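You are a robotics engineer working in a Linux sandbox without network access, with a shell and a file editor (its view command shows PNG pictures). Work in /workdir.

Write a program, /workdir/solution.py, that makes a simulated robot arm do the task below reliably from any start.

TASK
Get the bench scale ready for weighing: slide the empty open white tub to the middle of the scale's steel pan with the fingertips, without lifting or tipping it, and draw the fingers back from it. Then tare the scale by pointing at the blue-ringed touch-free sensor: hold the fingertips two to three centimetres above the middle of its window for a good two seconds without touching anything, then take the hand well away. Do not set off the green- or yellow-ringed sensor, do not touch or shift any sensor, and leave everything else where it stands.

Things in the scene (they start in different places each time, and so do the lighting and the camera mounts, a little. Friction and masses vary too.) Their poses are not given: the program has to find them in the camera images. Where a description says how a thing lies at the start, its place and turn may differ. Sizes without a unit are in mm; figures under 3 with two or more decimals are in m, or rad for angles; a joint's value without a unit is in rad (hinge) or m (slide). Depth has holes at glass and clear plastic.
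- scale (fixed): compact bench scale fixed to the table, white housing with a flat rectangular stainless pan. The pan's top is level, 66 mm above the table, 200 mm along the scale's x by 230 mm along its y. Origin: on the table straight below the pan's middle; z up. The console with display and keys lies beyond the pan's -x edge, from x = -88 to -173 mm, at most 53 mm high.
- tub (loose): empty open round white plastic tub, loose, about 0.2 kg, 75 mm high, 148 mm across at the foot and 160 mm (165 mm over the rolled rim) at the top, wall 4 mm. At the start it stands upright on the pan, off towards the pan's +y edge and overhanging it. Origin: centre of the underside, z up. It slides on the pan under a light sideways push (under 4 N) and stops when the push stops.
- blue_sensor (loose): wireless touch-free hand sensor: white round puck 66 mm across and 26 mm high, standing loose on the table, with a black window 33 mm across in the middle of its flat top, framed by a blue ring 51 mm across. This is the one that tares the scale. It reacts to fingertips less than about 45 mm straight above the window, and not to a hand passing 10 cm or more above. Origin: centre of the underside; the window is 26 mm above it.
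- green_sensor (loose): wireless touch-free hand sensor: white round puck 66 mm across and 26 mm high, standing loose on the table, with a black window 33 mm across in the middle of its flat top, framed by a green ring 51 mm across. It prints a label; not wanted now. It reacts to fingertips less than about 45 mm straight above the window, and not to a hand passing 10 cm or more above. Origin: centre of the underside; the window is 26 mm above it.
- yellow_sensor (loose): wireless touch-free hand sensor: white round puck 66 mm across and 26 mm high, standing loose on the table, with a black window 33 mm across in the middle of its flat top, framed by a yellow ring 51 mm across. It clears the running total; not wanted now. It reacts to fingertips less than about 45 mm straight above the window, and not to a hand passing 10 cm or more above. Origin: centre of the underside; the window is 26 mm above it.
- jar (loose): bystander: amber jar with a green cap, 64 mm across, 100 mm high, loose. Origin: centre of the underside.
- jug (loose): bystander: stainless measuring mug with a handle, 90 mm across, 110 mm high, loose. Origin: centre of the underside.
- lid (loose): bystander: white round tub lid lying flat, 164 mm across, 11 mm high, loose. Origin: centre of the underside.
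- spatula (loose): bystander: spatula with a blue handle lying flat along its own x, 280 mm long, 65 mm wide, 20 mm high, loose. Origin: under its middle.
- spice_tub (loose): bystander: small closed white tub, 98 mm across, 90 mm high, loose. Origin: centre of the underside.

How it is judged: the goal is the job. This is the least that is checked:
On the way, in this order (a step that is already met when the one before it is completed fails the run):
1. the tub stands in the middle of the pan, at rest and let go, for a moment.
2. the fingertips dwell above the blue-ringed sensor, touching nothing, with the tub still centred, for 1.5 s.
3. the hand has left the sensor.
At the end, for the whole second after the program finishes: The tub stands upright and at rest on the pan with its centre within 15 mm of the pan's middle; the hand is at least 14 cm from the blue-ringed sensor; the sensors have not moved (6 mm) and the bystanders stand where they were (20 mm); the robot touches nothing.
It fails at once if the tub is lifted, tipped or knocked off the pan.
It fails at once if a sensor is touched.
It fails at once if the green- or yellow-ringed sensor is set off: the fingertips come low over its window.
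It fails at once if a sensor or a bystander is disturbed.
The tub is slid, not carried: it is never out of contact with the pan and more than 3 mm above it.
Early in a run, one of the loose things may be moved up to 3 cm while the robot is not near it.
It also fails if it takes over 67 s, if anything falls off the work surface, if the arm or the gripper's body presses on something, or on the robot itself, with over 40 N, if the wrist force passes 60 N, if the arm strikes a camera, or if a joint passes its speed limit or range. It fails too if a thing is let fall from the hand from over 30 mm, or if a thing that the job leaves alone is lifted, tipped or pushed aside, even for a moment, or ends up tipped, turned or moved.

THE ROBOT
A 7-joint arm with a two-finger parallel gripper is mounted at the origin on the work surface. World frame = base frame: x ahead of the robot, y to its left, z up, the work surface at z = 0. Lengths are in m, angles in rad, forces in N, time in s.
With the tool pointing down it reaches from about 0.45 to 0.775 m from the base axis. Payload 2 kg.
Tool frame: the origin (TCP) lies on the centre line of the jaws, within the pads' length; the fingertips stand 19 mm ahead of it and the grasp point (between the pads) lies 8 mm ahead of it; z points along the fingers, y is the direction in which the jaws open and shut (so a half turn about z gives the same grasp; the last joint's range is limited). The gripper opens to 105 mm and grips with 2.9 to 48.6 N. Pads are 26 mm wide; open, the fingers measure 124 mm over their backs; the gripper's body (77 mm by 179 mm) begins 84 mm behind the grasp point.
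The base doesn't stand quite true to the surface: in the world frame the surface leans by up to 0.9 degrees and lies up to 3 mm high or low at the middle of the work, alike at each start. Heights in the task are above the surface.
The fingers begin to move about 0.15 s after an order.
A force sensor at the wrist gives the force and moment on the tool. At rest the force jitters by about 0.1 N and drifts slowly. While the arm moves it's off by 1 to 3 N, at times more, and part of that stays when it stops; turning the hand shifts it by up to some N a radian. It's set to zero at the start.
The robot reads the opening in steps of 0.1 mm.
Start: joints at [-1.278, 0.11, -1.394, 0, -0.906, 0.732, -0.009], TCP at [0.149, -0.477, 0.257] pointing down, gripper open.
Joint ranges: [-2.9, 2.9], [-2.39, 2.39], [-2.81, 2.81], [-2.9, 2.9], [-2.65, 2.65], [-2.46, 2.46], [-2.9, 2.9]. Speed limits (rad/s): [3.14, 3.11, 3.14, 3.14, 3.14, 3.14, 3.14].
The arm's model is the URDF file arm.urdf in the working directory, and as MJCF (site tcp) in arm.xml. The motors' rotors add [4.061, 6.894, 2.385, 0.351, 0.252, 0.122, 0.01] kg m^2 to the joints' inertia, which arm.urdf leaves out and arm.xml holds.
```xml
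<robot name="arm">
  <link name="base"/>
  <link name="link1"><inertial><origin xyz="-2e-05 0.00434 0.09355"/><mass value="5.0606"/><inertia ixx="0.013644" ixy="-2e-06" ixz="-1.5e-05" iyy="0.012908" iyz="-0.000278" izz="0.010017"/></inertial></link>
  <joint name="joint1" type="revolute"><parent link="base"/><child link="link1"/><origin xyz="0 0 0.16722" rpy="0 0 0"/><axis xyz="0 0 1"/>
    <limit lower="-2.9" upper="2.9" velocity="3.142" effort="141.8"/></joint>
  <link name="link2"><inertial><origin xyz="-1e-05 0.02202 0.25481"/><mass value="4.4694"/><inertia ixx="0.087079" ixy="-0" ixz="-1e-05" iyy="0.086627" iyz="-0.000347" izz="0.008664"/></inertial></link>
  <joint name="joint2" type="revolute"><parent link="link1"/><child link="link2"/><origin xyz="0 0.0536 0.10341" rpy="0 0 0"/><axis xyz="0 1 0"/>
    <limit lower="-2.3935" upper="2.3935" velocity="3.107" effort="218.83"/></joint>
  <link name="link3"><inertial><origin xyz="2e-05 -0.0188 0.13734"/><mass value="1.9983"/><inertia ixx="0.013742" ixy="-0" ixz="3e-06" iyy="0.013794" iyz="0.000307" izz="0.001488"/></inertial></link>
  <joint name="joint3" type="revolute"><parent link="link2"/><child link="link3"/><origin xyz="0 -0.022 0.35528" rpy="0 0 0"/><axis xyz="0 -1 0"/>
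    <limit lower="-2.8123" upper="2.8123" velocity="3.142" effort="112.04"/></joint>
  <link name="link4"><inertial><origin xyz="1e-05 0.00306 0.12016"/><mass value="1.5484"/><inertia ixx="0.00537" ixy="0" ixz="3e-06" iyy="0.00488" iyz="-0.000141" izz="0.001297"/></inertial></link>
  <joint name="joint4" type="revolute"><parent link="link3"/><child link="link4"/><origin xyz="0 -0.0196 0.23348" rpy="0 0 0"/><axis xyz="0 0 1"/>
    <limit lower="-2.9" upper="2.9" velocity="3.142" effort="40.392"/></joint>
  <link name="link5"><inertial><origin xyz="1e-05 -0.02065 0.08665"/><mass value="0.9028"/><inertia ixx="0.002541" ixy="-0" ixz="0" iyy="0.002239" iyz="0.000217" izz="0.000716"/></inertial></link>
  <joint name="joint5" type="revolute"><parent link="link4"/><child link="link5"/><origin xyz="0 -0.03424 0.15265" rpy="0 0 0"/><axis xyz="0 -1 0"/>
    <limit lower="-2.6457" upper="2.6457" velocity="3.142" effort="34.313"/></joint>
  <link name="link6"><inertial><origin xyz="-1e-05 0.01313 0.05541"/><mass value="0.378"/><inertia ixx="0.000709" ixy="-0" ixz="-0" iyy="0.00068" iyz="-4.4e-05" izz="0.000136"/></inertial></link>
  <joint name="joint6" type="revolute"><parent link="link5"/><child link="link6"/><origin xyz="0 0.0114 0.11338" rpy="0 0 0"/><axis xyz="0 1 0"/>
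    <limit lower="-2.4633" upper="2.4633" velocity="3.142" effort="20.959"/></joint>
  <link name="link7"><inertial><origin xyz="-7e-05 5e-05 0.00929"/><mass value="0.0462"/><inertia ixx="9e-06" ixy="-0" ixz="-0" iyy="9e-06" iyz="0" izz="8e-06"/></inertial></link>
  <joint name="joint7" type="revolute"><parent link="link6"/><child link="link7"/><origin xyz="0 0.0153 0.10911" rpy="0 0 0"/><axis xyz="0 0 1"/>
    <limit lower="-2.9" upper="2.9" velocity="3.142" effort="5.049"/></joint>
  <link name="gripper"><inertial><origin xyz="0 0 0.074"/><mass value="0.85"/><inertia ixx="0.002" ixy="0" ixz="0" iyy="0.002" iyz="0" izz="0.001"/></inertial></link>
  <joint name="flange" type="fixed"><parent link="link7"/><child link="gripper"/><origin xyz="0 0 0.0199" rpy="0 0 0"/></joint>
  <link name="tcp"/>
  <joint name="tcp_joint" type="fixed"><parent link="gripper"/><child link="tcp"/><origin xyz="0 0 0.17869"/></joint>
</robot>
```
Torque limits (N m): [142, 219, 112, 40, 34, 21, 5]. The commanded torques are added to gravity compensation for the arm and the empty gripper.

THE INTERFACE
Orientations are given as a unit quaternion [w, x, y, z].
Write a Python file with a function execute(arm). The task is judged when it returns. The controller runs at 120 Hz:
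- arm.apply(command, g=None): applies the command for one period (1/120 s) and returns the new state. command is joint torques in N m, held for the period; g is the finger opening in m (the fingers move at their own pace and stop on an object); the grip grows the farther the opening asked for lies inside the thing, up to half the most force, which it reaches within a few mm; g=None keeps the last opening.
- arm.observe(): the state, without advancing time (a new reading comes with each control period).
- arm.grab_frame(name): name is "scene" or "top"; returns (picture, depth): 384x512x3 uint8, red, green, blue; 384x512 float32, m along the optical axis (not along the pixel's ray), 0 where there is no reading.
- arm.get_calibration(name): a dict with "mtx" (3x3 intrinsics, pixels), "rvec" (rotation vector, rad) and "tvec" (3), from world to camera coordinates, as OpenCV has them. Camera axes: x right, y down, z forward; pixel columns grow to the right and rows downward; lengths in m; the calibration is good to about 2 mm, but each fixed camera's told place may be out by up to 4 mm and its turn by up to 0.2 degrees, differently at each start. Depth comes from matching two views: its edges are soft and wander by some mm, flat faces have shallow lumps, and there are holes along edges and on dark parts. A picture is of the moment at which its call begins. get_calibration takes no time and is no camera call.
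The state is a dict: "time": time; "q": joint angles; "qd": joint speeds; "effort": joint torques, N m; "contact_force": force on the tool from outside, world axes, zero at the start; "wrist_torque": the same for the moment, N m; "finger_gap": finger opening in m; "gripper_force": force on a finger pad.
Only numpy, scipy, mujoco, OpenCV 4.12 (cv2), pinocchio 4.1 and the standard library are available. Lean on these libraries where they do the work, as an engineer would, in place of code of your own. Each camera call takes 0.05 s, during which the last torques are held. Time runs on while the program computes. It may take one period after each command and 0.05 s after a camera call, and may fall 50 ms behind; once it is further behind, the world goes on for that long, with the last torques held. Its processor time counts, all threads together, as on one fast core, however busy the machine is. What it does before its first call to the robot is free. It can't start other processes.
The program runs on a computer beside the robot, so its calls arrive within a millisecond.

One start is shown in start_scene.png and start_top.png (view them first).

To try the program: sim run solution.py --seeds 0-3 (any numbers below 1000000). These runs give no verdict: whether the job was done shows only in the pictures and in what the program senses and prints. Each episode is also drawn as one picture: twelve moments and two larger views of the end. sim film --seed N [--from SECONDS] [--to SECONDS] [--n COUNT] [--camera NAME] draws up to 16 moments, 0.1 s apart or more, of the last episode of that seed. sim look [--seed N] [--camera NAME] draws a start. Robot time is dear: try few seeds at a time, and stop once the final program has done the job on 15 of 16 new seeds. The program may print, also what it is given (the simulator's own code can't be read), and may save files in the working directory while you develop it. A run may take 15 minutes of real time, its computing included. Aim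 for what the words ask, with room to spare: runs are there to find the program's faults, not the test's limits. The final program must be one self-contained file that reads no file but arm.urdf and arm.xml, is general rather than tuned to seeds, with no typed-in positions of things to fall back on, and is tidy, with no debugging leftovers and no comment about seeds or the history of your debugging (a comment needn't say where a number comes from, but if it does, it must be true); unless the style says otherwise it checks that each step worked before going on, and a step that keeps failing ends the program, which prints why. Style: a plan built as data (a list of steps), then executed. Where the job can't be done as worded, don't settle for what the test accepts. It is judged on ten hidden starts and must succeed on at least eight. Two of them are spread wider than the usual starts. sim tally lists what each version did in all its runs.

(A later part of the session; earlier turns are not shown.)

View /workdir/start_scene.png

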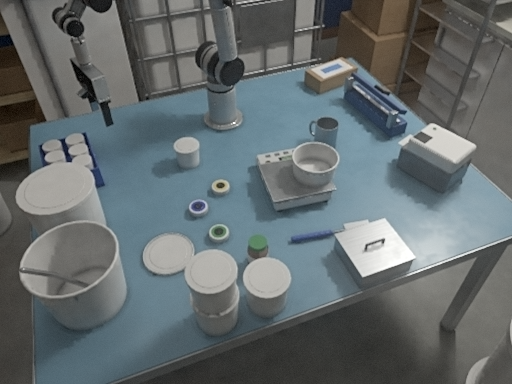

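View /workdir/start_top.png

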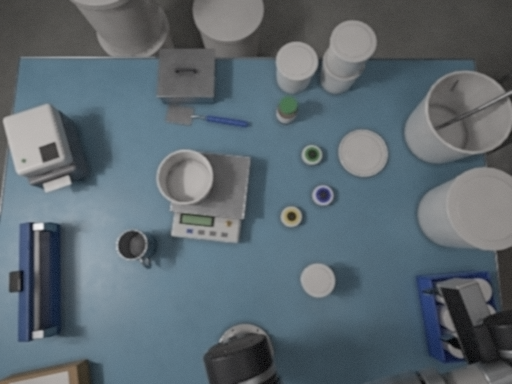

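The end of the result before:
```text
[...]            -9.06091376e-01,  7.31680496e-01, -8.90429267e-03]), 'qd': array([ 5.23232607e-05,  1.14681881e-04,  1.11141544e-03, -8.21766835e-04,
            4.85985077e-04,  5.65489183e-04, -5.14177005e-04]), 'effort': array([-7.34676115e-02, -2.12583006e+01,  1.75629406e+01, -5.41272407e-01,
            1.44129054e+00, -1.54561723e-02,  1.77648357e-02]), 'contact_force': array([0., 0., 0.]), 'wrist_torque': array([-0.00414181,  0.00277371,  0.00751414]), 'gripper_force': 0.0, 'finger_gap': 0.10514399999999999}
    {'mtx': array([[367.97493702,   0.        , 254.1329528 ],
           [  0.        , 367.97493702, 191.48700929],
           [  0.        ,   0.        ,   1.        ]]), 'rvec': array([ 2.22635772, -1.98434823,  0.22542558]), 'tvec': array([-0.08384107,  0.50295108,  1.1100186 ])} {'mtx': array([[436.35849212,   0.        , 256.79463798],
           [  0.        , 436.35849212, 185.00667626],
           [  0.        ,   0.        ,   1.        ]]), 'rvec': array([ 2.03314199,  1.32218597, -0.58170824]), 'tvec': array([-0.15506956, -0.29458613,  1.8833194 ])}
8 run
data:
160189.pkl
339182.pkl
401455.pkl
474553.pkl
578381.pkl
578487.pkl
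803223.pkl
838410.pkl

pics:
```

```bash
cd /workdir; cat > v.py <<'E'
import numpy as np,cv2,pickle,glob
fs=sorted(glob.glob('data/*.pkl'))
D=[pickle.load(open(f,'rb')) for f in fs]
def cloud(dep,cal):
    K=cal['mtx'];R=cv2.Rodrigues(cal['rvec'])[0];t=cal['tvec'].ravel()
    v,u=np.indices(dep.shape)
    P=np.stack([(u-K[0,2])/K[0,0]*dep,(v-K[1,2])/K[1,1]*dep,dep],-1)
    return (P-t)@R
if __name__=='__main__':
  for n in('top','scene'):
    ims=[d[n][0][0][...,::-1] for d in D]
    cv2.imwrite(f'all_{n}.png',np.vstack([np.hstack(ims[i:i+3]) for i in (0,3)]+[np.hstack(ims[6:8]+[ims[0]*0])]))
  d=D[3];o=[]
  for n,sl in(('top',np.s_[90:310,100:400]),('scene',np.s_[90:310,110:410])):
    im,dep=d[n][0]
    cal=d[n+'_cal'];print(-cv2.Rodrigues(cal['rvec'])[0].T@cal['tvec'])
    z=cloud(dep,cal)[...,2]
    c=cv2.applyColorMap(np.clip((z+.01)/.17*255,0,255).astype(np.uint8),cv2.COLORMAP_TURBO);c[dep==0]=0
    o.append(cv2.resize(np.hstack([im[sl][...,::-1],c[sl]]),None,fx=3,fy=3,interpolation=cv2.INTER_NEAREST))
  cv2.imwrite('z.png',np.vstack(o))
E
python3 v.py
```

View /workdir/all_top.png

View /workdir/z.png

```text
[ 0.28110938 -0.04151565  1.18612156]
[ 1.49988377 -0.4323765   1.14187129]
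```

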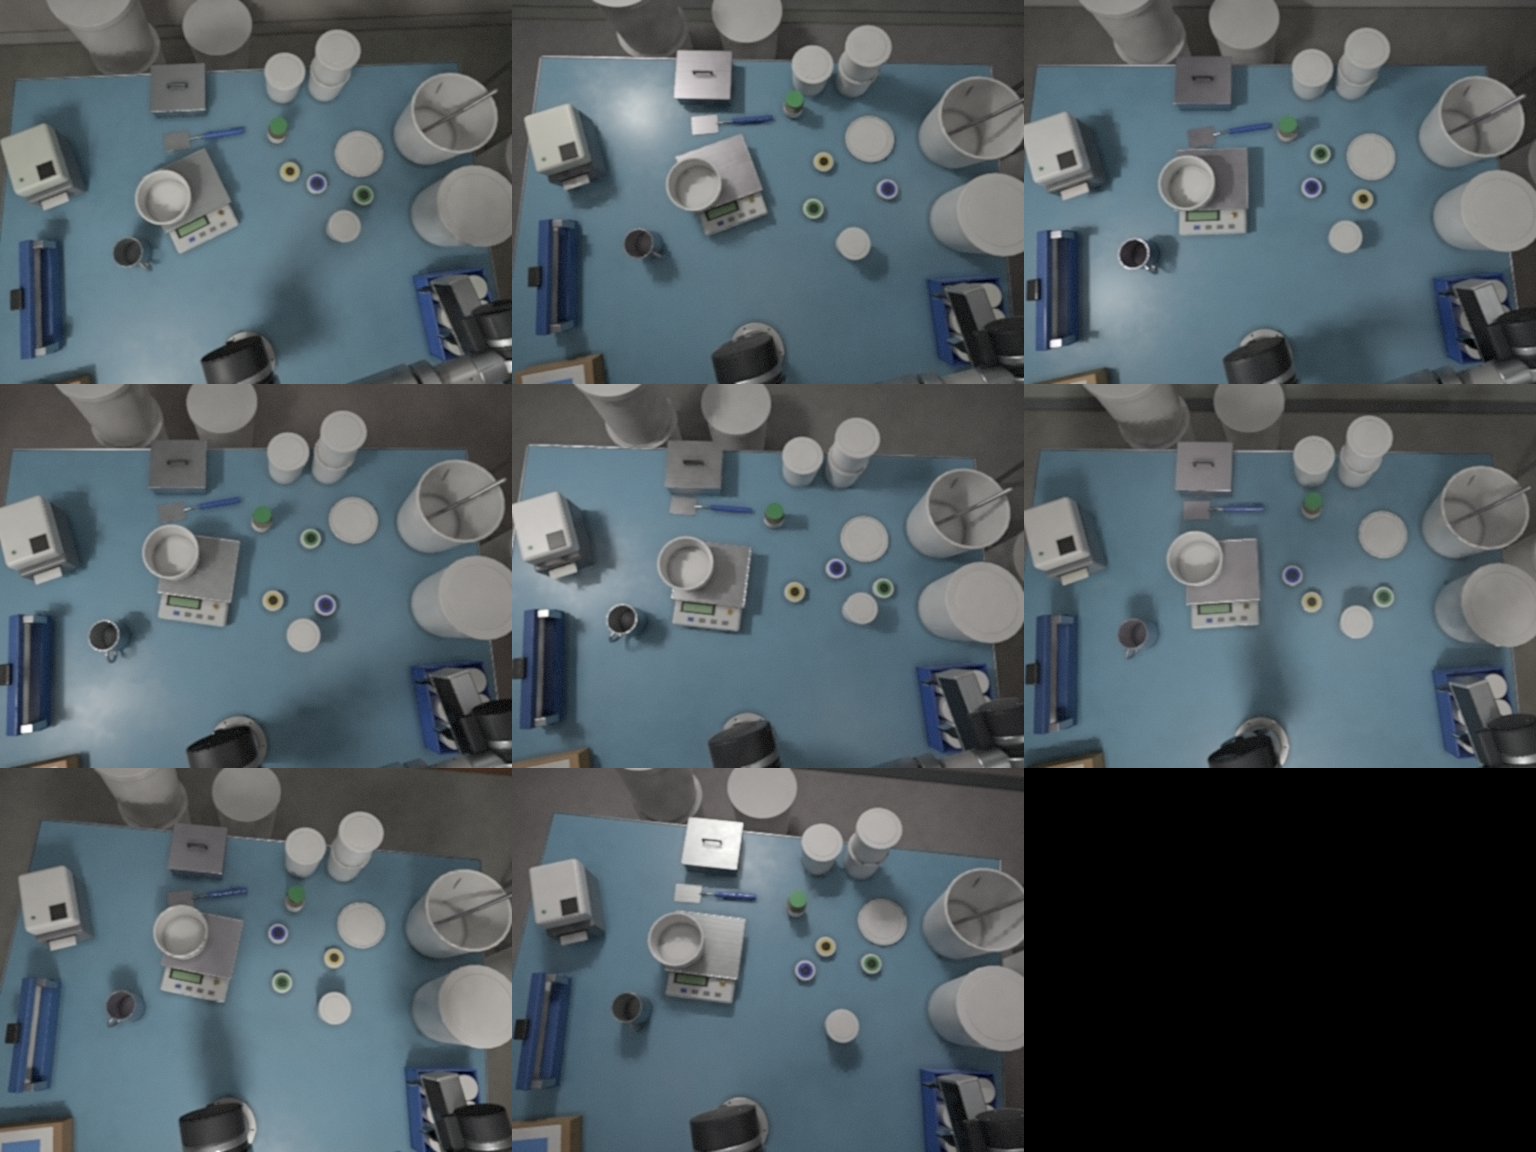

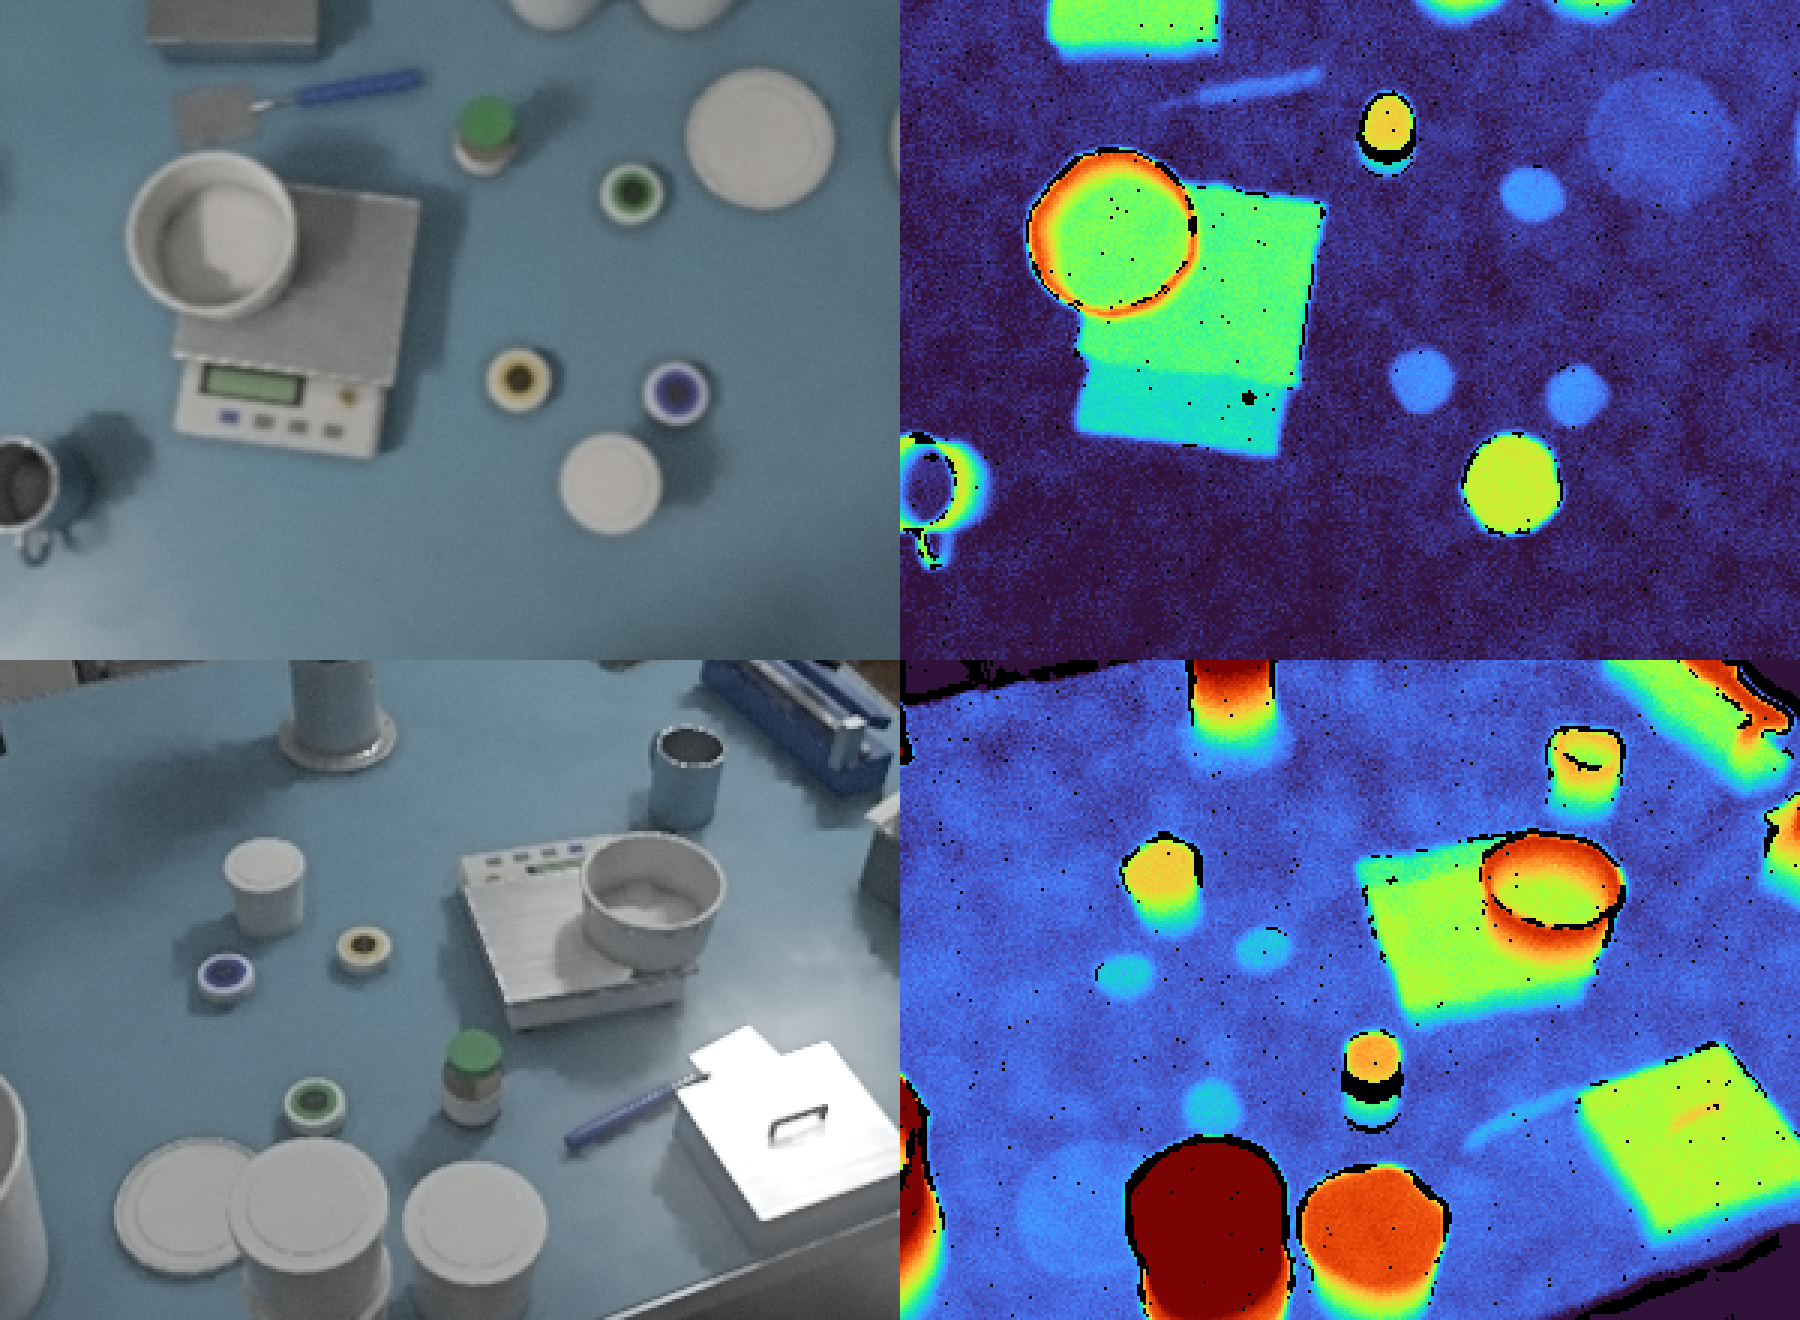

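```bash
cd /workdir; cat > v2.py <<'E'
from v import *
np.set_printoptions(precision=2,suppress=True)
for d in D:
  for n in('top','scene'):
    im,dep=d[n][0];P=cloud(dep,d[n+'_cal'])
    m=(dep>0)&(abs(P[...,2])<.025)&(P[...,0]>.15)&(P[...,0]<.9)&(abs(P[...,1])<.55)
    p=P[m];A=np.c_[p[:,0]-.55,p[:,1],np.ones(len(p))];k=np.ones(len(p),bool)
    for th in(.01,.006,.005,.005):
      c=np.linalg.lstsq(A[k],p[k,2],rcond=None)[0];r=p[:,2]-A@c;k=abs(r)<th
    h=P[...,2]-(c[0]*(P[...,0]-.55)+c[1]*P[...,1]+c[2])
    mm=(dep>0)&(abs(h-.066)<.006)&(abs(P[...,0]-.58)<.12)&(abs(P[...,1]-.1)<.15)
    dd=(d[n][1][1]-dep)[m&(d[n][1][1]>0)]
    print(n,c*1000,'%.2f'%(r[k].std()*1000),'pan %.1f'%(np.median(h[mm])*1000),'frame diff %.2f'%(dd.std()*1000),end=' | ')
  print()
o=[]
for d in D[:3]:
  r=[]
  for i in range(2):
    im,dep=d['top'][i];z=cloud(dep,d['top_cal'])[...,2]
    c=cv2.applyColorMap(np.clip((z+.02)/.04*255,0,255).astype(np.uint8),cv2.COLORMAP_TURBO);r.append(c)
  im,dep=d['top'][i];z=cloud(dep,d['top_cal'])[...,2]
  r.append(cv2.applyColorMap(np.clip((z)/.4*255,0,255).astype(np.uint8),cv2.COLORMAP_TURBO))
  o.append(np.hstack(r))
cv2.imwrite('z.png',np.vstack(o))
E
python3 v2.py
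```

View /workdir/z.png

```text
top [ 6.57 -1.1  -0.83] 2.35 pan 66.5 frame diff 3.80 | scene [ 9.26 -3.36 -8.76] 2.52 pan 66.8 frame diff 5.91 | 
top [ 7.8  -7.14  2.74] 2.33 pan 66.6 frame diff 3.78 | scene [ 8.77 -6.35 -6.09] 2.52 pan 65.4 frame diff 6.11 | 
top [ 7.24 -4.15  1.77] 2.32 pan 66.5 frame diff 3.74 | scene [ 6.56 -6.5  -2.76] 2.51 pan 65.3 frame diff 5.95 | 
top [ 7.92 -3.49 -4.85] 2.30 pan 66.7 frame diff 3.76 | scene [ 3.74 -3.35  8.57] 2.51 pan 66.4 frame diff 5.74 | 
top [10.31 -5.08  2.74] 2.34 pan 67.0 frame diff 3.74 | scene [ 7.57 -1.71 -5.62] 2.49 pan 66.0 frame diff 5.97 | 
top [ 8.13 -7.89  2.11] 2.31 pan 66.8 frame diff 3.73 | scene [ 8.15 -4.85 -2.15] 2.47 pan 65.8 frame diff 5.92 | 
top [ 6.   -5.16 -3.98] 2.35 pan 67.1 frame diff 3.88 | scene [ 6.77 -4.81  2.14] 2.52 pan 64.7 frame diff 5.85 | 
top [ 9.74 -5.61 -0.58] 2.31 pan 66.1 frame diff 3.75 | scene [ 5.41 -4.5   2.14] 2.49 pan 66.4 frame diff 5.72 |
```

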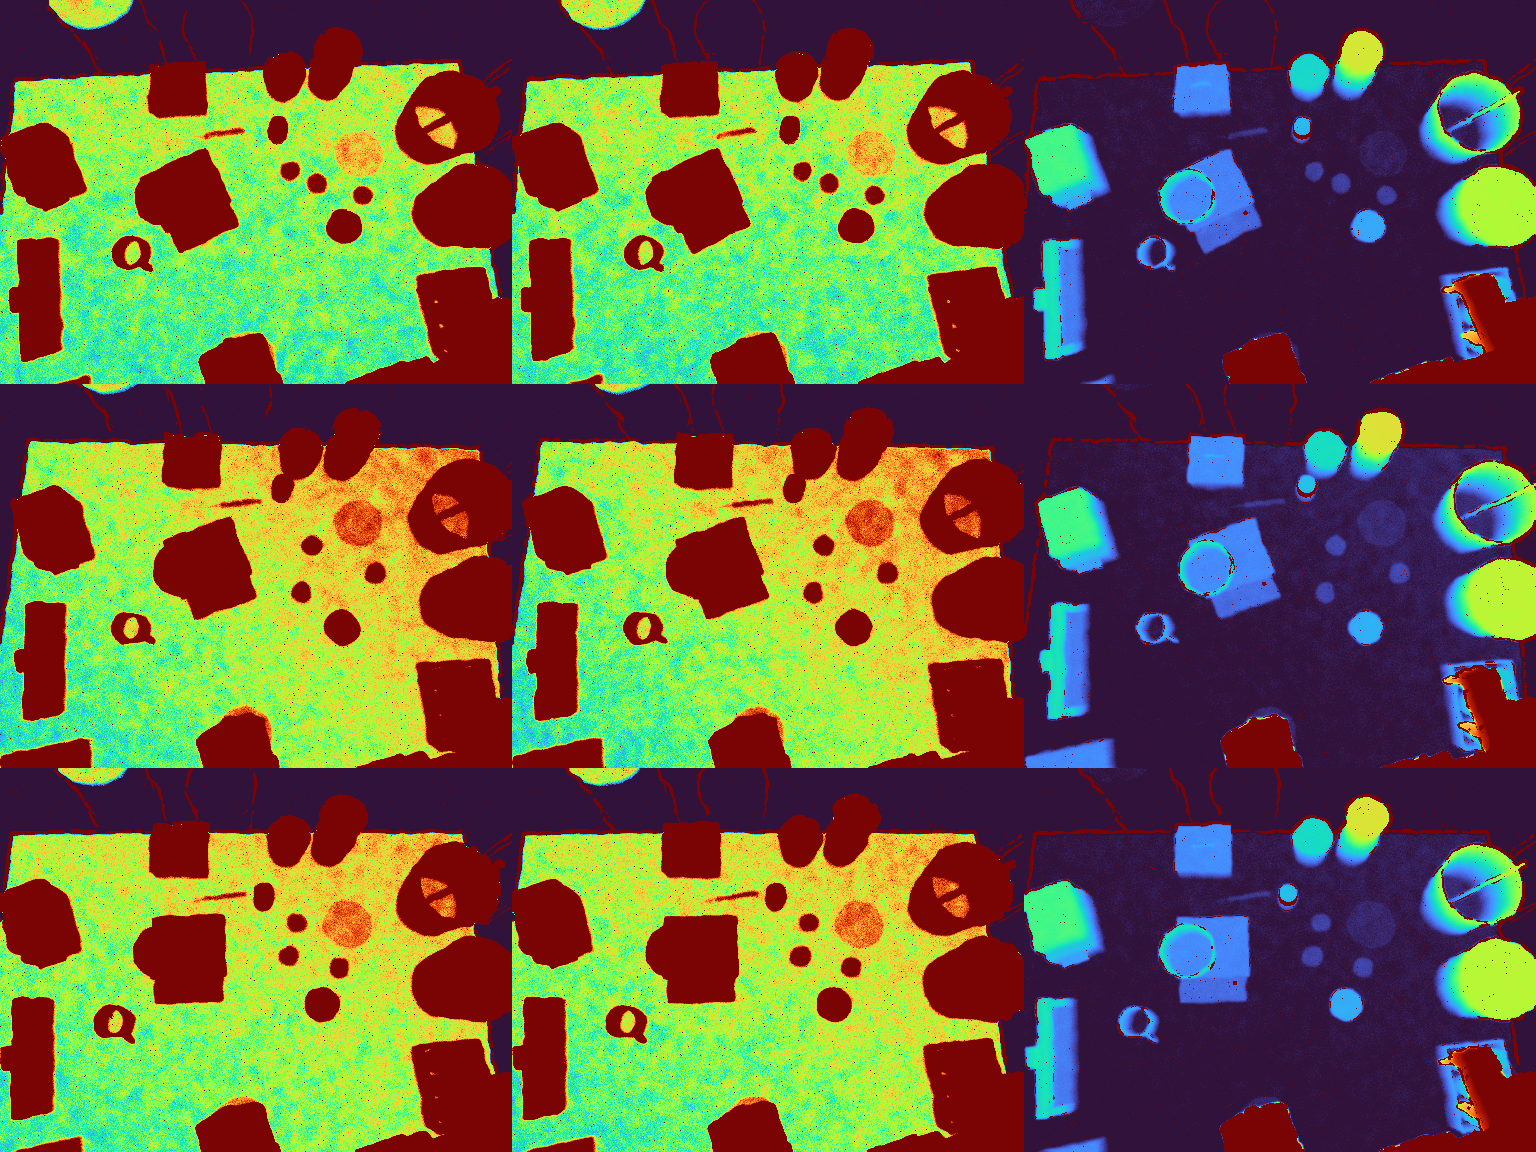

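```bash
cd /workdir; cat > per.py <<'E'
import cv2
import numpy as np
from scipy import ndimage, optimize, signal

PAN_HEIGHT, PAN_HALF = 0.066, np.array([0.100, 0.115])
TUB_HEIGHT, TUB_FOOT_R, TUB_TOP_R, TUB_RIM_R = 0.075, 0.074, 0.080, 0.0825
SENSOR_HEIGHT, SENSOR_R, RING_R, WINDOW_R = 0.026, 0.033, 0.0255, 0.0165
WORK_MIN, WORK_MAX = np.array([0.15, -0.65]), np.array([0.95, 0.65])
CELL = 0.004

class StepFailed(Exception):
    pass

def rot2(a):
    return np.array([[np.cos(a), -np.sin(a)], [np.sin(a), np.cos(a)]])

def ring(radius, n):
    a = np.linspace(0, 2*np.pi, n, endpoint=False)
    return radius*np.stack([np.cos(a), np.sin(a)], -1)

class View:
    def __init__(self, frames, cal):
        self.rgb = np.mean([f[0] for f in frames], axis=0, dtype=np.float32)
        depths = np.array([f[1] for f in frames])
        count = (depths > 0).sum(0)
        depth = depths.sum(0)/np.maximum(count, 1)
        self.K, self.t = cal["mtx"], np.ravel(cal["tvec"])
        self.R = cv2.Rodrigues(np.asarray(cal["rvec"], float))[0]
        v, u = np.nonzero(count > len(frames)/2)
        rays = np.stack([u, v, np.ones_like(u)], -1) @ np.linalg.inv(self.K).T
        pts = (rays*depth[v, u, None] - self.t) @ self.R
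        pts = pts[np.all((pts[:, :2] > WORK_MIN) & (pts[:, :2] < WORK_MAX), axis=1)]
        sample = pts[::7]
        A = np.c_[sample[:, :2], np.ones(len(sample))]
        self.plane = np.zeros(3)
        for band in (0.025, 0.010, 0.005, 0.004):
            on = np.abs(sample[:, 2] - A @ self.plane) < band
            self.plane = np.linalg.lstsq(A[on], sample[on, 2], rcond=None)[0]
        self.xy = pts[:, :2]
        self.h = pts[:, 2] - self.table_z(self.xy)

    def table_z(self, xy):
        return xy @ self.plane[:2] + self.plane[2]

    def colour(self, xy, height):
        p = np.concatenate([xy, (self.table_z(xy) + height)[..., None]], -1)
        p = (p @ self.R.T + self.t) @ self.K.T
        uv = (p[..., :2]/p[..., 2:]).astype(np.float32)
        return cv2.remap(self.rgb, uv, None, cv2.INTER_CUBIC, borderMode=cv2.BORDER_REPLICATE)

    def layer(self, low, high):
        shape = tuple(np.ceil((WORK_MAX - WORK_MIN)/CELL).astype(int) + 1)
        m = np.zeros(shape, np.uint8)
        ij = ((self.xy[(self.h > low) & (self.h < high)] - WORK_MIN)/CELL).round().astype(int)
        m[ij[:, 0], ij[:, 1]] = 1
        return m
E
cat > v3.py <<'E'
from v import D
from per import *
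o=[]
for d in D[:4]:
    V=View(d['top'],d['top_cal'])
    g=np.stack(np.meshgrid(np.arange(.78,.38,-.001),np.arange(.38,-.06,-.001),indexing='ij'),-1)
    r=[V.colour(g,h)[...,::-1].clip(0,255).astype(np.uint8) for h in(.066,.141)]
    a=r[0].copy();b=r[1].copy()
    for im,lo,hi in((a,.060,.072),(b,.115,.16)):
        p=V.xy[(V.h>lo)&(V.h<hi)]
        i=((.78-p[:,0])*1000).round().astype(int);j=((.38-p[:,1])*1000).round().astype(int)
        k=(i>=0)&(i<400)&(j>=0)&(j<440);im[i[k],j[k]]=(0,0,255)
    o.append(np.hstack(r+[a,b]))
    print(V.h[(V.xy[:,0]>.35)].max(), np.percentile(V.h[(V.xy[:,0]>.35)],[99,99.5]))
cv2.imwrite('z.png',np.vstack(o))
E
python3 v3.py
```

View /workdir/z.png

```text
0.23576946859423542 [0.22925197 0.23038198]
0.2346249364839281 [0.22920659 0.2302715 ]
0.23401394142095658 [0.22906191 0.23018386]
0.23569147549590402 [0.23094368 0.2320929 ]
```

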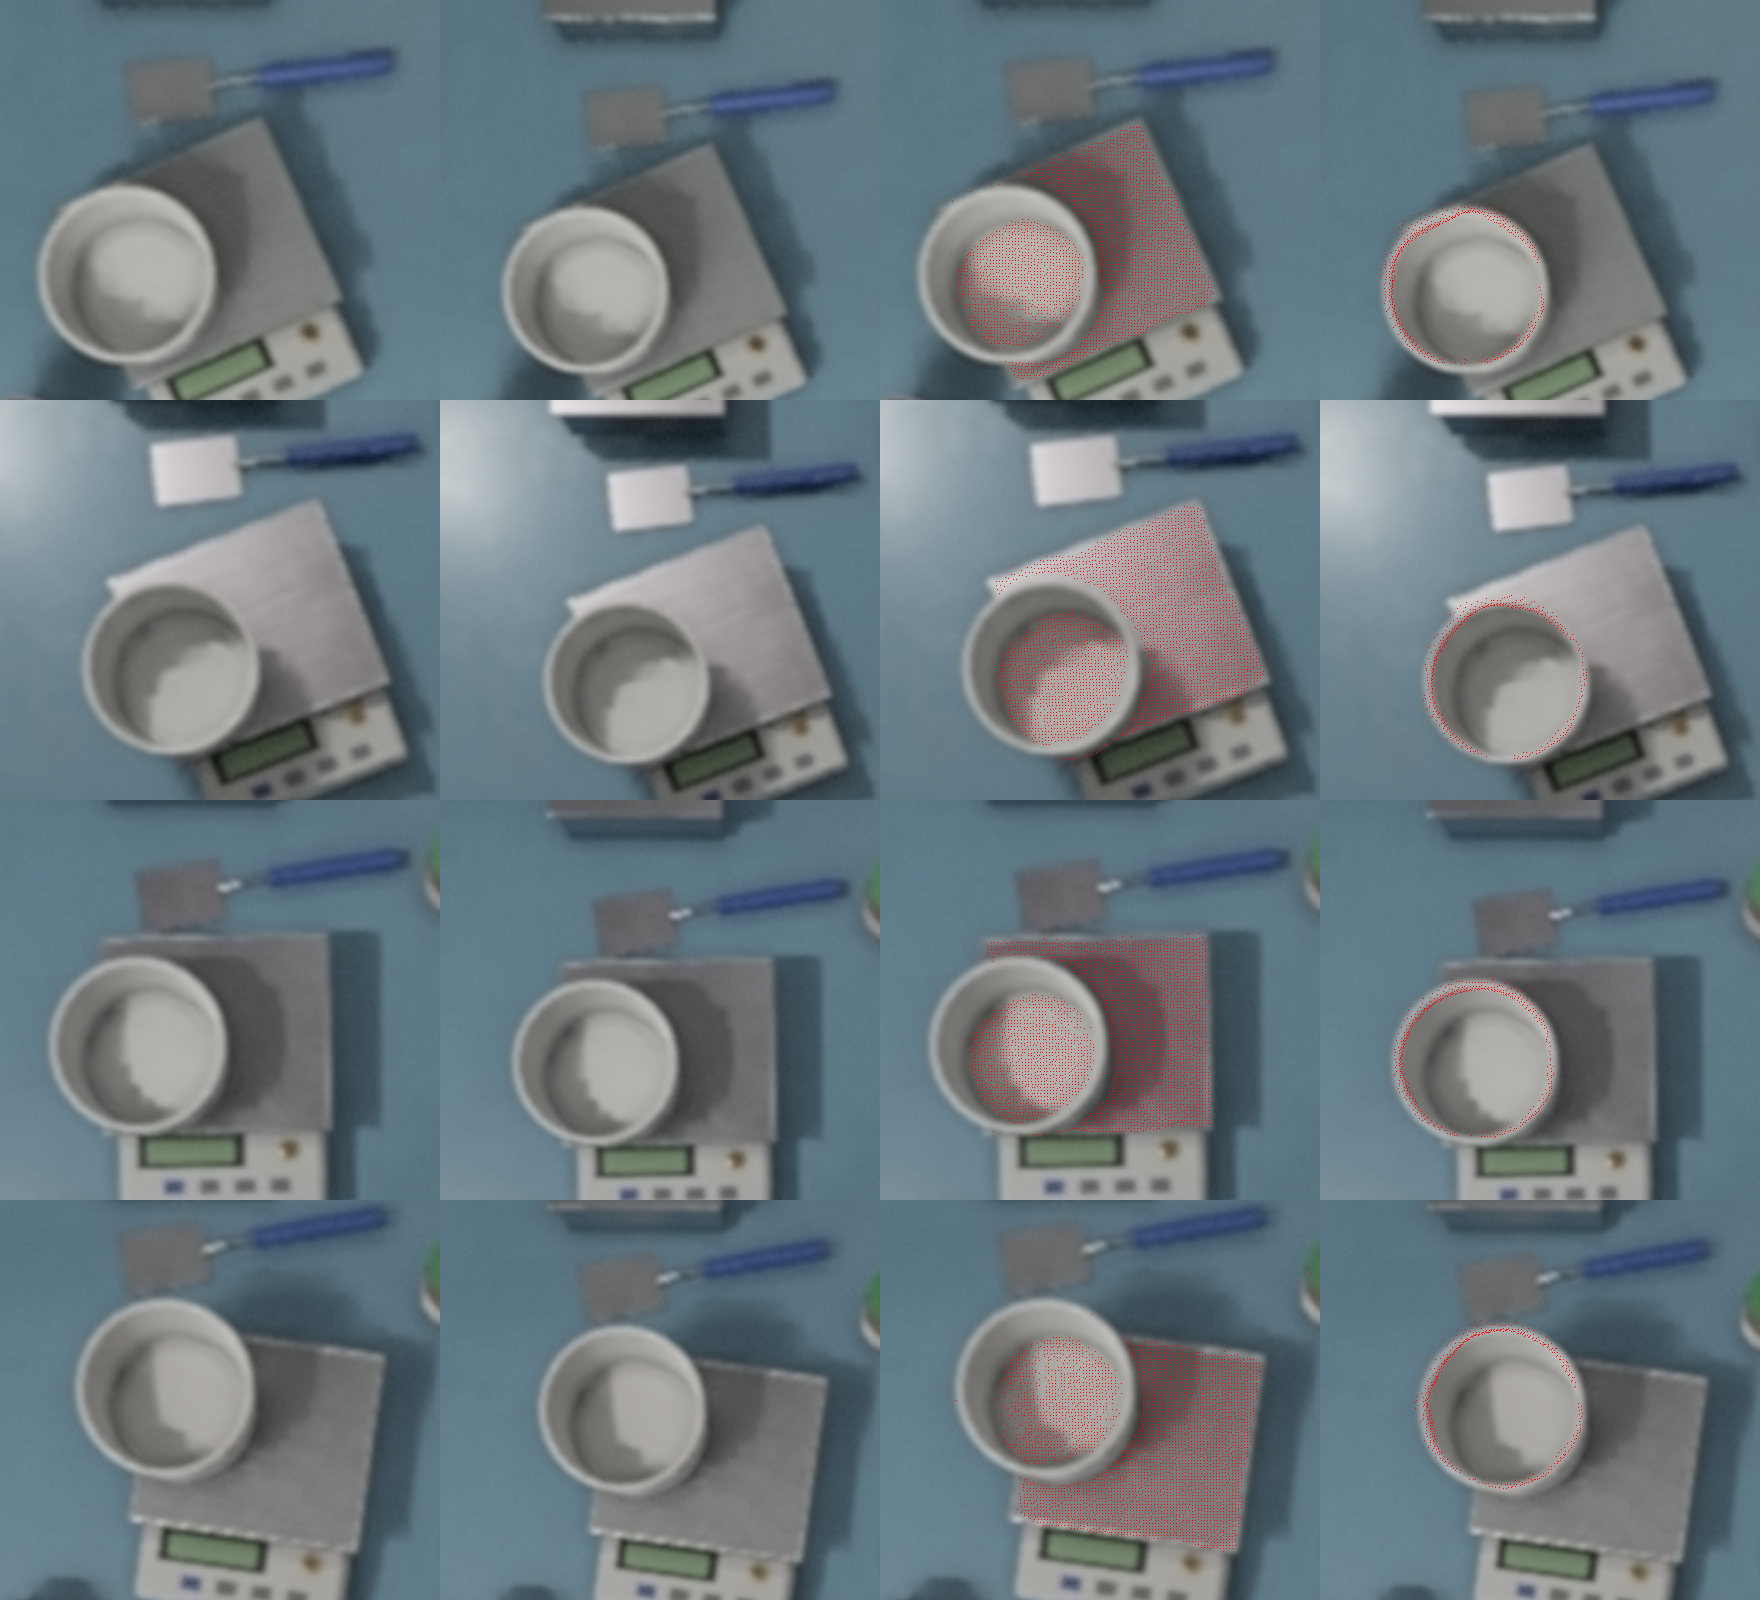

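```bash
cd /workdir; cat >> per.py <<'E'

def cell_xy(ij):
    return WORK_MIN + CELL*np.asarray(ij)

def patch(half, step):
    s = np.arange(-round(half/step), round(half/step) + 1)*step
    return np.stack(np.meshgrid(s, s, indexing="ij"), -1)

def share(layer, inner, outer):
    r = np.linalg.norm(patch(outer, CELL), axis=-1)
    k = ((r >= inner) & (r <= outer)).astype(np.float32)
    return cv2.filter2D(layer.astype(np.float32), -1, k/k.sum(), borderType=cv2.BORDER_CONSTANT)

def peak(a):
    return np.unravel_index(np.argmax(a), a.shape)

def fit_outline(view, height, pose, points, normals, strength):
    offsets = np.arange(-0.008, 0.00801, 0.0005)
    for _ in range(2):
        R = rot2(pose[2])
        p, n = pose[:2] + points @ R.T, normals @ R.T
        response = strength(view.colour(p[:, None] + offsets[:, None]*n[:, None], height))
        seen = p + offsets[2:-2][response[:, 2:-2].argmax(1), None]*n
        def misfit(x):
            return np.sum(((seen - x[:2]) @ rot2(x[2]) - points)*normals, axis=1)
        yaw = pose[2]
        fit = optimize.least_squares(lambda x: np.r_[misfit(x), 0.01*(x[2] - yaw)], pose, loss="cauchy", f_scale=0.001)
        pose = fit.x
    return pose, np.mean(np.abs(misfit(pose)) < 0.002)

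def edge(profile):
    return np.linalg.norm(ndimage.gaussian_filter1d(profile, 2, axis=1, order=1, mode="nearest"), axis=-1)

def ridge(profile):
    return -ndimage.gaussian_filter1d(profile[..., 0], 3, axis=1, order=2, mode="nearest")

def find_tub(view):
    top = PAN_HEIGHT + TUB_HEIGHT
    rim = share(view.layer(top - 0.030, top + 0.010), TUB_TOP_R - 0.007, TUB_TOP_R + 0.001)
    floor = share(view.layer(PAN_HEIGHT - 0.004, PAN_HEIGHT + 0.014), 0, 0.05)
    best = peak(rim*floor)
    c = cell_xy(best)
    n = ring(1, 72)
    pose, agree = fit_outline(view, top - 0.001, np.r_[c, 0], n*(TUB_TOP_R - 0.0005), n, ridge)
    print('tub', rim[best].round(2), floor[best].round(2), (pose[:2]-c).round(4)*1000, round(agree,2), end=' ')
    return pose[:2]

def find_pan(view, tub):
    level = view.layer(PAN_HEIGHT - 0.006, PAN_HEIGHT + 0.008)
    votes = level.astype(np.float32) - view.layer(-0.02, PAN_HEIGHT - 0.010)
    cells = cell_xy(np.moveaxis(np.indices(votes.shape), 0, -1))
    away = np.linalg.norm(cells - tub, axis=-1)
    votes[away < TUB_RIM_R] = 0
    grid = patch(0.16, CELL)
    best = (-np.inf,)
    for yaw in np.radians(np.arange(-90, 90, 3)):
        inside = np.all(np.abs(grid @ rot2(yaw)) <= PAN_HALF, axis=-1).astype(np.float32)
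        score = np.where(away < 0.14, cv2.filter2D(votes, -1, inside), -np.inf)
        best = max(best, (score.max(), *cell_xy(peak(score)), yaw))
    pose0 = np.array(best[1:])
    s = np.linspace(-0.92, 0.92, 40)
    normals = np.repeat([[1, 0], [0, 1], [-1, 0], [0, -1]], len(s), axis=0)
    points = (normals + np.tile(s, 4)[:, None]*normals[:, ::-1])*PAN_HALF
    inner = pose0[:2] + (points - 0.008*normals) @ rot2(pose0[2]).T
    ij = ((inner - WORK_MIN)/CELL).round().astype(int)
    visible = (level[ij[:, 0], ij[:, 1]] > 0) & (np.linalg.norm(inner - tub, axis=1) > TUB_RIM_R + 0.004)
    pose, agree = fit_outline(view, PAN_HEIGHT, pose0, points[visible], normals[visible], edge)
    print('pan', round(best[0]*CELL**2/.046,2), visible.sum(), (pose-pose0).round(4)*1000, round(agree,2), end=' ')
    return pose

def find_sensors(view):
    puck = view.layer(SENSOR_HEIGHT - 0.008, SENSOR_HEIGHT + 0.008)
    score = share(puck, 0, SENSOR_R - 0.006) - share(puck, SENSOR_R + 0.006, SENSOR_R + 0.014)
    grid = patch(0.044, 0.001)
    r = np.linalg.norm(patch(SENSOR_R - 0.003, 0.001), axis=-1)
    model = np.interp(r, [WINDOW_R - 0.002, WINDOW_R + 0.002, RING_R - 0.002, RING_R + 0.002], [0, 0.2, 0.2, 1]).astype(np.float32)
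    mask = (r <= SENSOR_R - 0.003).astype(np.float32)
    out=[]
    for ij in np.argwhere((score > 0.4) & (score == ndimage.maximum_filter(score, 15))):
        c = cell_xy(ij)
        im = view.colour(c + grid, SENSOR_HEIGHT).min(-1)
        match = cv2.matchTemplate(im, model, cv2.TM_CCOEFF_NORMED, mask=mask)
        c2 = c + (np.array(peak(match)) - match.shape[0]//2)*0.001
        rgb = view.colour(c2 + ring((WINDOW_R + RING_R)/2, 24)[None], SENSOR_HEIGHT)
        hsv = cv2.cvtColor(np.median(rgb, axis=1, keepdims=True)/255, cv2.COLOR_RGB2HSV).ravel()
        print('\n   ', c2.round(3), (c2-c).round(3)*1000, score[tuple(ij)].round(2), match.max().round(2), hsv.round(2), end='')
        out.append(c2)
    return out
E
cat > v3.py <<'E'
from v import D
from per import *
import time
np.set_printoptions(suppress=True,precision=3)
cv2.setNumThreads(1)
o=[]
for d in D:
    t0=time.process_time();V=View(d['top'],d['top_cal']);t1=time.process_time()
    tub=find_tub(V);t2=time.process_time();pan=find_pan(V,tub);t3=time.process_time();S=find_sensors(V);t4=time.process_time()
    print('\n',tub,pan,(tub-pan[:2])@rot2(pan[2]),np.diff([t0,t1,t2,t3,t4]))
    g=pan[:2]-patch(.2,.0008)
    px=lambda p:((pan[:2]-p)/.0008+250)[...,::-1].round().astype(np.int32)
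    a=V.colour(g,.066)[...,::-1].clip(0,255).astype(np.uint8).copy()
    cv2.polylines(a,[px(pan[:2]+(np.array([[1,1],[1,-1],[-1,-1],[-1,1]])*PAN_HALF)@rot2(pan[2]).T)],True,(0,0,255))
    C=-V.R.T@V.t;k=(C[2]-.066)/(C[2]-.141)
    cv2.polylines(a,[px(C[:2]+(tub+ring(.0825,90)-C[:2])*k)],True,(0,255,0))
    o.append(a)
cv2.imwrite('z.png',np.vstack([np.hstack(o[:4]),np.hstack(o[4:8])]))
E
python3 v3.py
```

View /workdir/z.png

```text
tub 0.77 1.0 [-3.5  1.4] 1.0 pan 0.43 91 [ 0.2 -3.2 -0.4] 0.82 
    [ 0.493 -0.395] [ 3. -1.] 0.99 0.9 [116.6    0.22   0.38]
    [ 0.493 -0.395] [ 3. -5.] 0.99 0.9 [116.6    0.22   0.38]
    [ 0.493 -0.395] [-1. -1.] 0.99 0.9 [116.6    0.22   0.38]
    [ 0.539 -0.245] [1. 1.] 1.0 0.93 [231.99   0.31   0.46]
    [ 0.583 -0.158] [-3.  0.] 0.97 0.75 [49.85  0.26  0.64]
 [0.491 0.235] [0.526 0.183 0.418] [-0.011  0.063] [0.073 0.086 0.375 0.023]
tub 0.79 1.0 [2.  0.2] 0.93 pan 0.49 97 [-1.4 -1.7 13.3] 0.95 
    [ 0.447 -0.176] [ 1. -2.] 1.0 0.9 [114.76   0.21   0.45]
    [ 0.517 -0.419] [-1. -1.] 0.99 0.93 [234.58   0.32   0.44]
    [ 0.605 -0.209] [3. 1.] 1.0 0.76 [49.18  0.26  0.62]
    [ 0.605 -0.209] [-1.  1.] 1.0 0.76 [49.18  0.26  0.62]
 [0.5   0.194] [0.549 0.132 0.38 ] [-0.022  0.076] [0.058 0.049 0.416 0.019]
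tub 0.79 1.0 [ 0.6 -0.2] 1.0 pan 0.47 93 [  0.1  -1.6 -35.3] 0.82 
    [ 0.483 -0.322] [5. 0.] 1.0 0.78 [49.08  0.25  0.6 ]
    [ 0.524 -0.156] [6. 2.] 0.99 0.93 [233.8    0.33   0.48]
    [ 0.524 -0.156] [2. 6.] 0.99 0.93 [233.8    0.33   0.48]
    [ 0.524 -0.156] [2. 2.] 0.99 0.93 [233.8    0.33   0.48]
    [ 0.638 -0.189] [4. 1.] 0.99 0.89 [122.65   0.19   0.46]
 [0.519 0.226] [0.546 0.164 0.017] [-0.026  0.062] [0.048 0.047 0.418 0.023]
tub 0.79 1.0 [-1.8  0.9] 1.0 pan 0.57 105 [ 0.4 -3.3 19. ] 0.86 
    [ 0.424 -0.276] [ 2. -2.] 1.0 0.94 [236.18   0.32   0.47]
    [ 0.424 -0.276] [-2.  2.] 1.0 0.94 [236.18   0.32   0.47]
    [ 0.44  -0.109] [2. 1.] 1.0 0.8 [47.5   0.26  0.63]
    [ 0.44  -0.109] [-2.  5.] 1.0 0.8 [47.5   0.26  0.63]
    [ 0.44  -0.109] [-2.  1.] 1.0 0.8 [47.5   0.26  0.63]
    [ 0.646 -0.237] [4. 1.] 0.99 0.91 [116.98   0.19   0.45]
    [ 0.646 -0.237] [0. 1.] 0.99 0.91 [116.98   0.19   0.45]
    [ 0.646 -0.237] [ 0. -3.] 0.99 0.91 [116.98   0.19   0.45]
 [0.572 0.199] [ 0.542  0.123 -0.138] [0.019 0.08 ] [0.057 0.048 0.427 0.031]
tub 0.75 1.0 [-1.6  2.4] 0.97 pan 0.52 98 [-1.4 -1.9 -1.1] 0.73 
    [ 0.47  -0.142] [0. 0.] 1.0 0.8 [46.87  0.26  0.6 ]
    [ 0.489 -0.437] [-1.  1.] 0.97 0.9 [120.15   0.19   0.44]
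    [ 0.552 -0.281] [-2.  1.] 0.99 0.93 [235.77   0.32   0.47]
    [ 0.552 -0.281] [-2. -3.] 0.99 0.93 [235.77   0.32   0.47]
 [0.532 0.196] [ 0.521  0.124 -0.106] [0.004 0.073] [0.044 0.061 0.421 0.021]
tub 0.76 1.0 [-1.8 -0.2] 1.0 pan 0.55 97 [-1.3 -3.2 27. ] 0.96 
    [ 0.44  -0.159] [2. 3.] 0.99 0.79 [47.56  0.22  0.63]
    [ 0.44  -0.159] [-2.  3.] 0.99 0.79 [47.56  0.22  0.63]
    [ 0.458 -0.39 ] [4. 4.] 1.0 0.91 [124.35   0.18   0.49]
    [ 0.458 -0.39 ] [0. 0.] 1.0 0.91 [124.35   0.18   0.49]
    [ 0.526 -0.097] [0. 5.] 1.0 0.93 [233.52   0.33   0.42]
    [ 0.526 -0.097] [0. 1.] 1.0 0.93 [233.52   0.33   0.42]
 [0.552 0.198] [0.529 0.127 0.079] [0.029 0.069] [0.054 0.047 0.417 0.025]
tub 0.7 0.99 [0.1 2.3] 0.99 pan 0.48 100 [-0.  -1.8  4.2] 0.88 
    [ 0.456 -0.128] [6. 2.] 1.0 0.9 [114.51   0.18   0.52]
    [ 0.456 -0.128] [2. 2.] 1.0 0.9 [114.51   0.18   0.52]
    [ 0.456 -0.128] [ 2. -2.] 1.0 0.9 [114.51   0.18   0.52]
    [ 0.554 -0.293] [4. 5.] 0.99 0.78 [46.84  0.25  0.68]
    [ 0.554 -0.293] [0. 5.] 0.99 0.78 [46.84  0.25  0.68]
    [ 0.554 -0.293] [0. 1.] 0.99 0.78 [46.84  0.25  0.68]
    [ 0.622 -0.101] [4. 1.] 1.0 0.92 [235.49   0.31   0.45]
 [0.566 0.2  ] [ 0.554  0.14  -0.101] [0.006 0.061] [0.061 0.048 0.416 0.028]
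tub 0.75 0.99 [-1.4  1.4] 1.0 pan 0.5 90 [ 1.1 -3.  46.7] 0.99 
    [ 0.496 -0.154] [2. 0.] 1.0 0.93 [236.2    0.32   0.49]
    [ 0.496 -0.154] [-2.  4.] 1.0 0.93 [236.2    0.32   0.49]
    [ 0.496 -0.154] [-2.  0.] 1.0 0.93 [236.2    0.32   0.49]
    [ 0.543 -0.365] [5. 1.] 1.0 0.9 [119.63   0.18   0.45]
    [ 0.543 -0.365] [1. 1.] 1.0 0.9 [119.63   0.18   0.45]
    [ 0.543 -0.365] [ 1. -3.] 1.0 0.9 [119.63   0.18   0.45]
    [ 0.583 -0.213] [5. 1.] 0.99 0.78 [45.88  0.25  0.63]
    [ 0.583 -0.213] [1. 1.] 0.99 0.78 [45.88  0.25  0.63]
 [0.525 0.247] [ 0.535  0.171 -0.006] [-0.011  0.076] [0.051 0.049 0.422 0.033]
```

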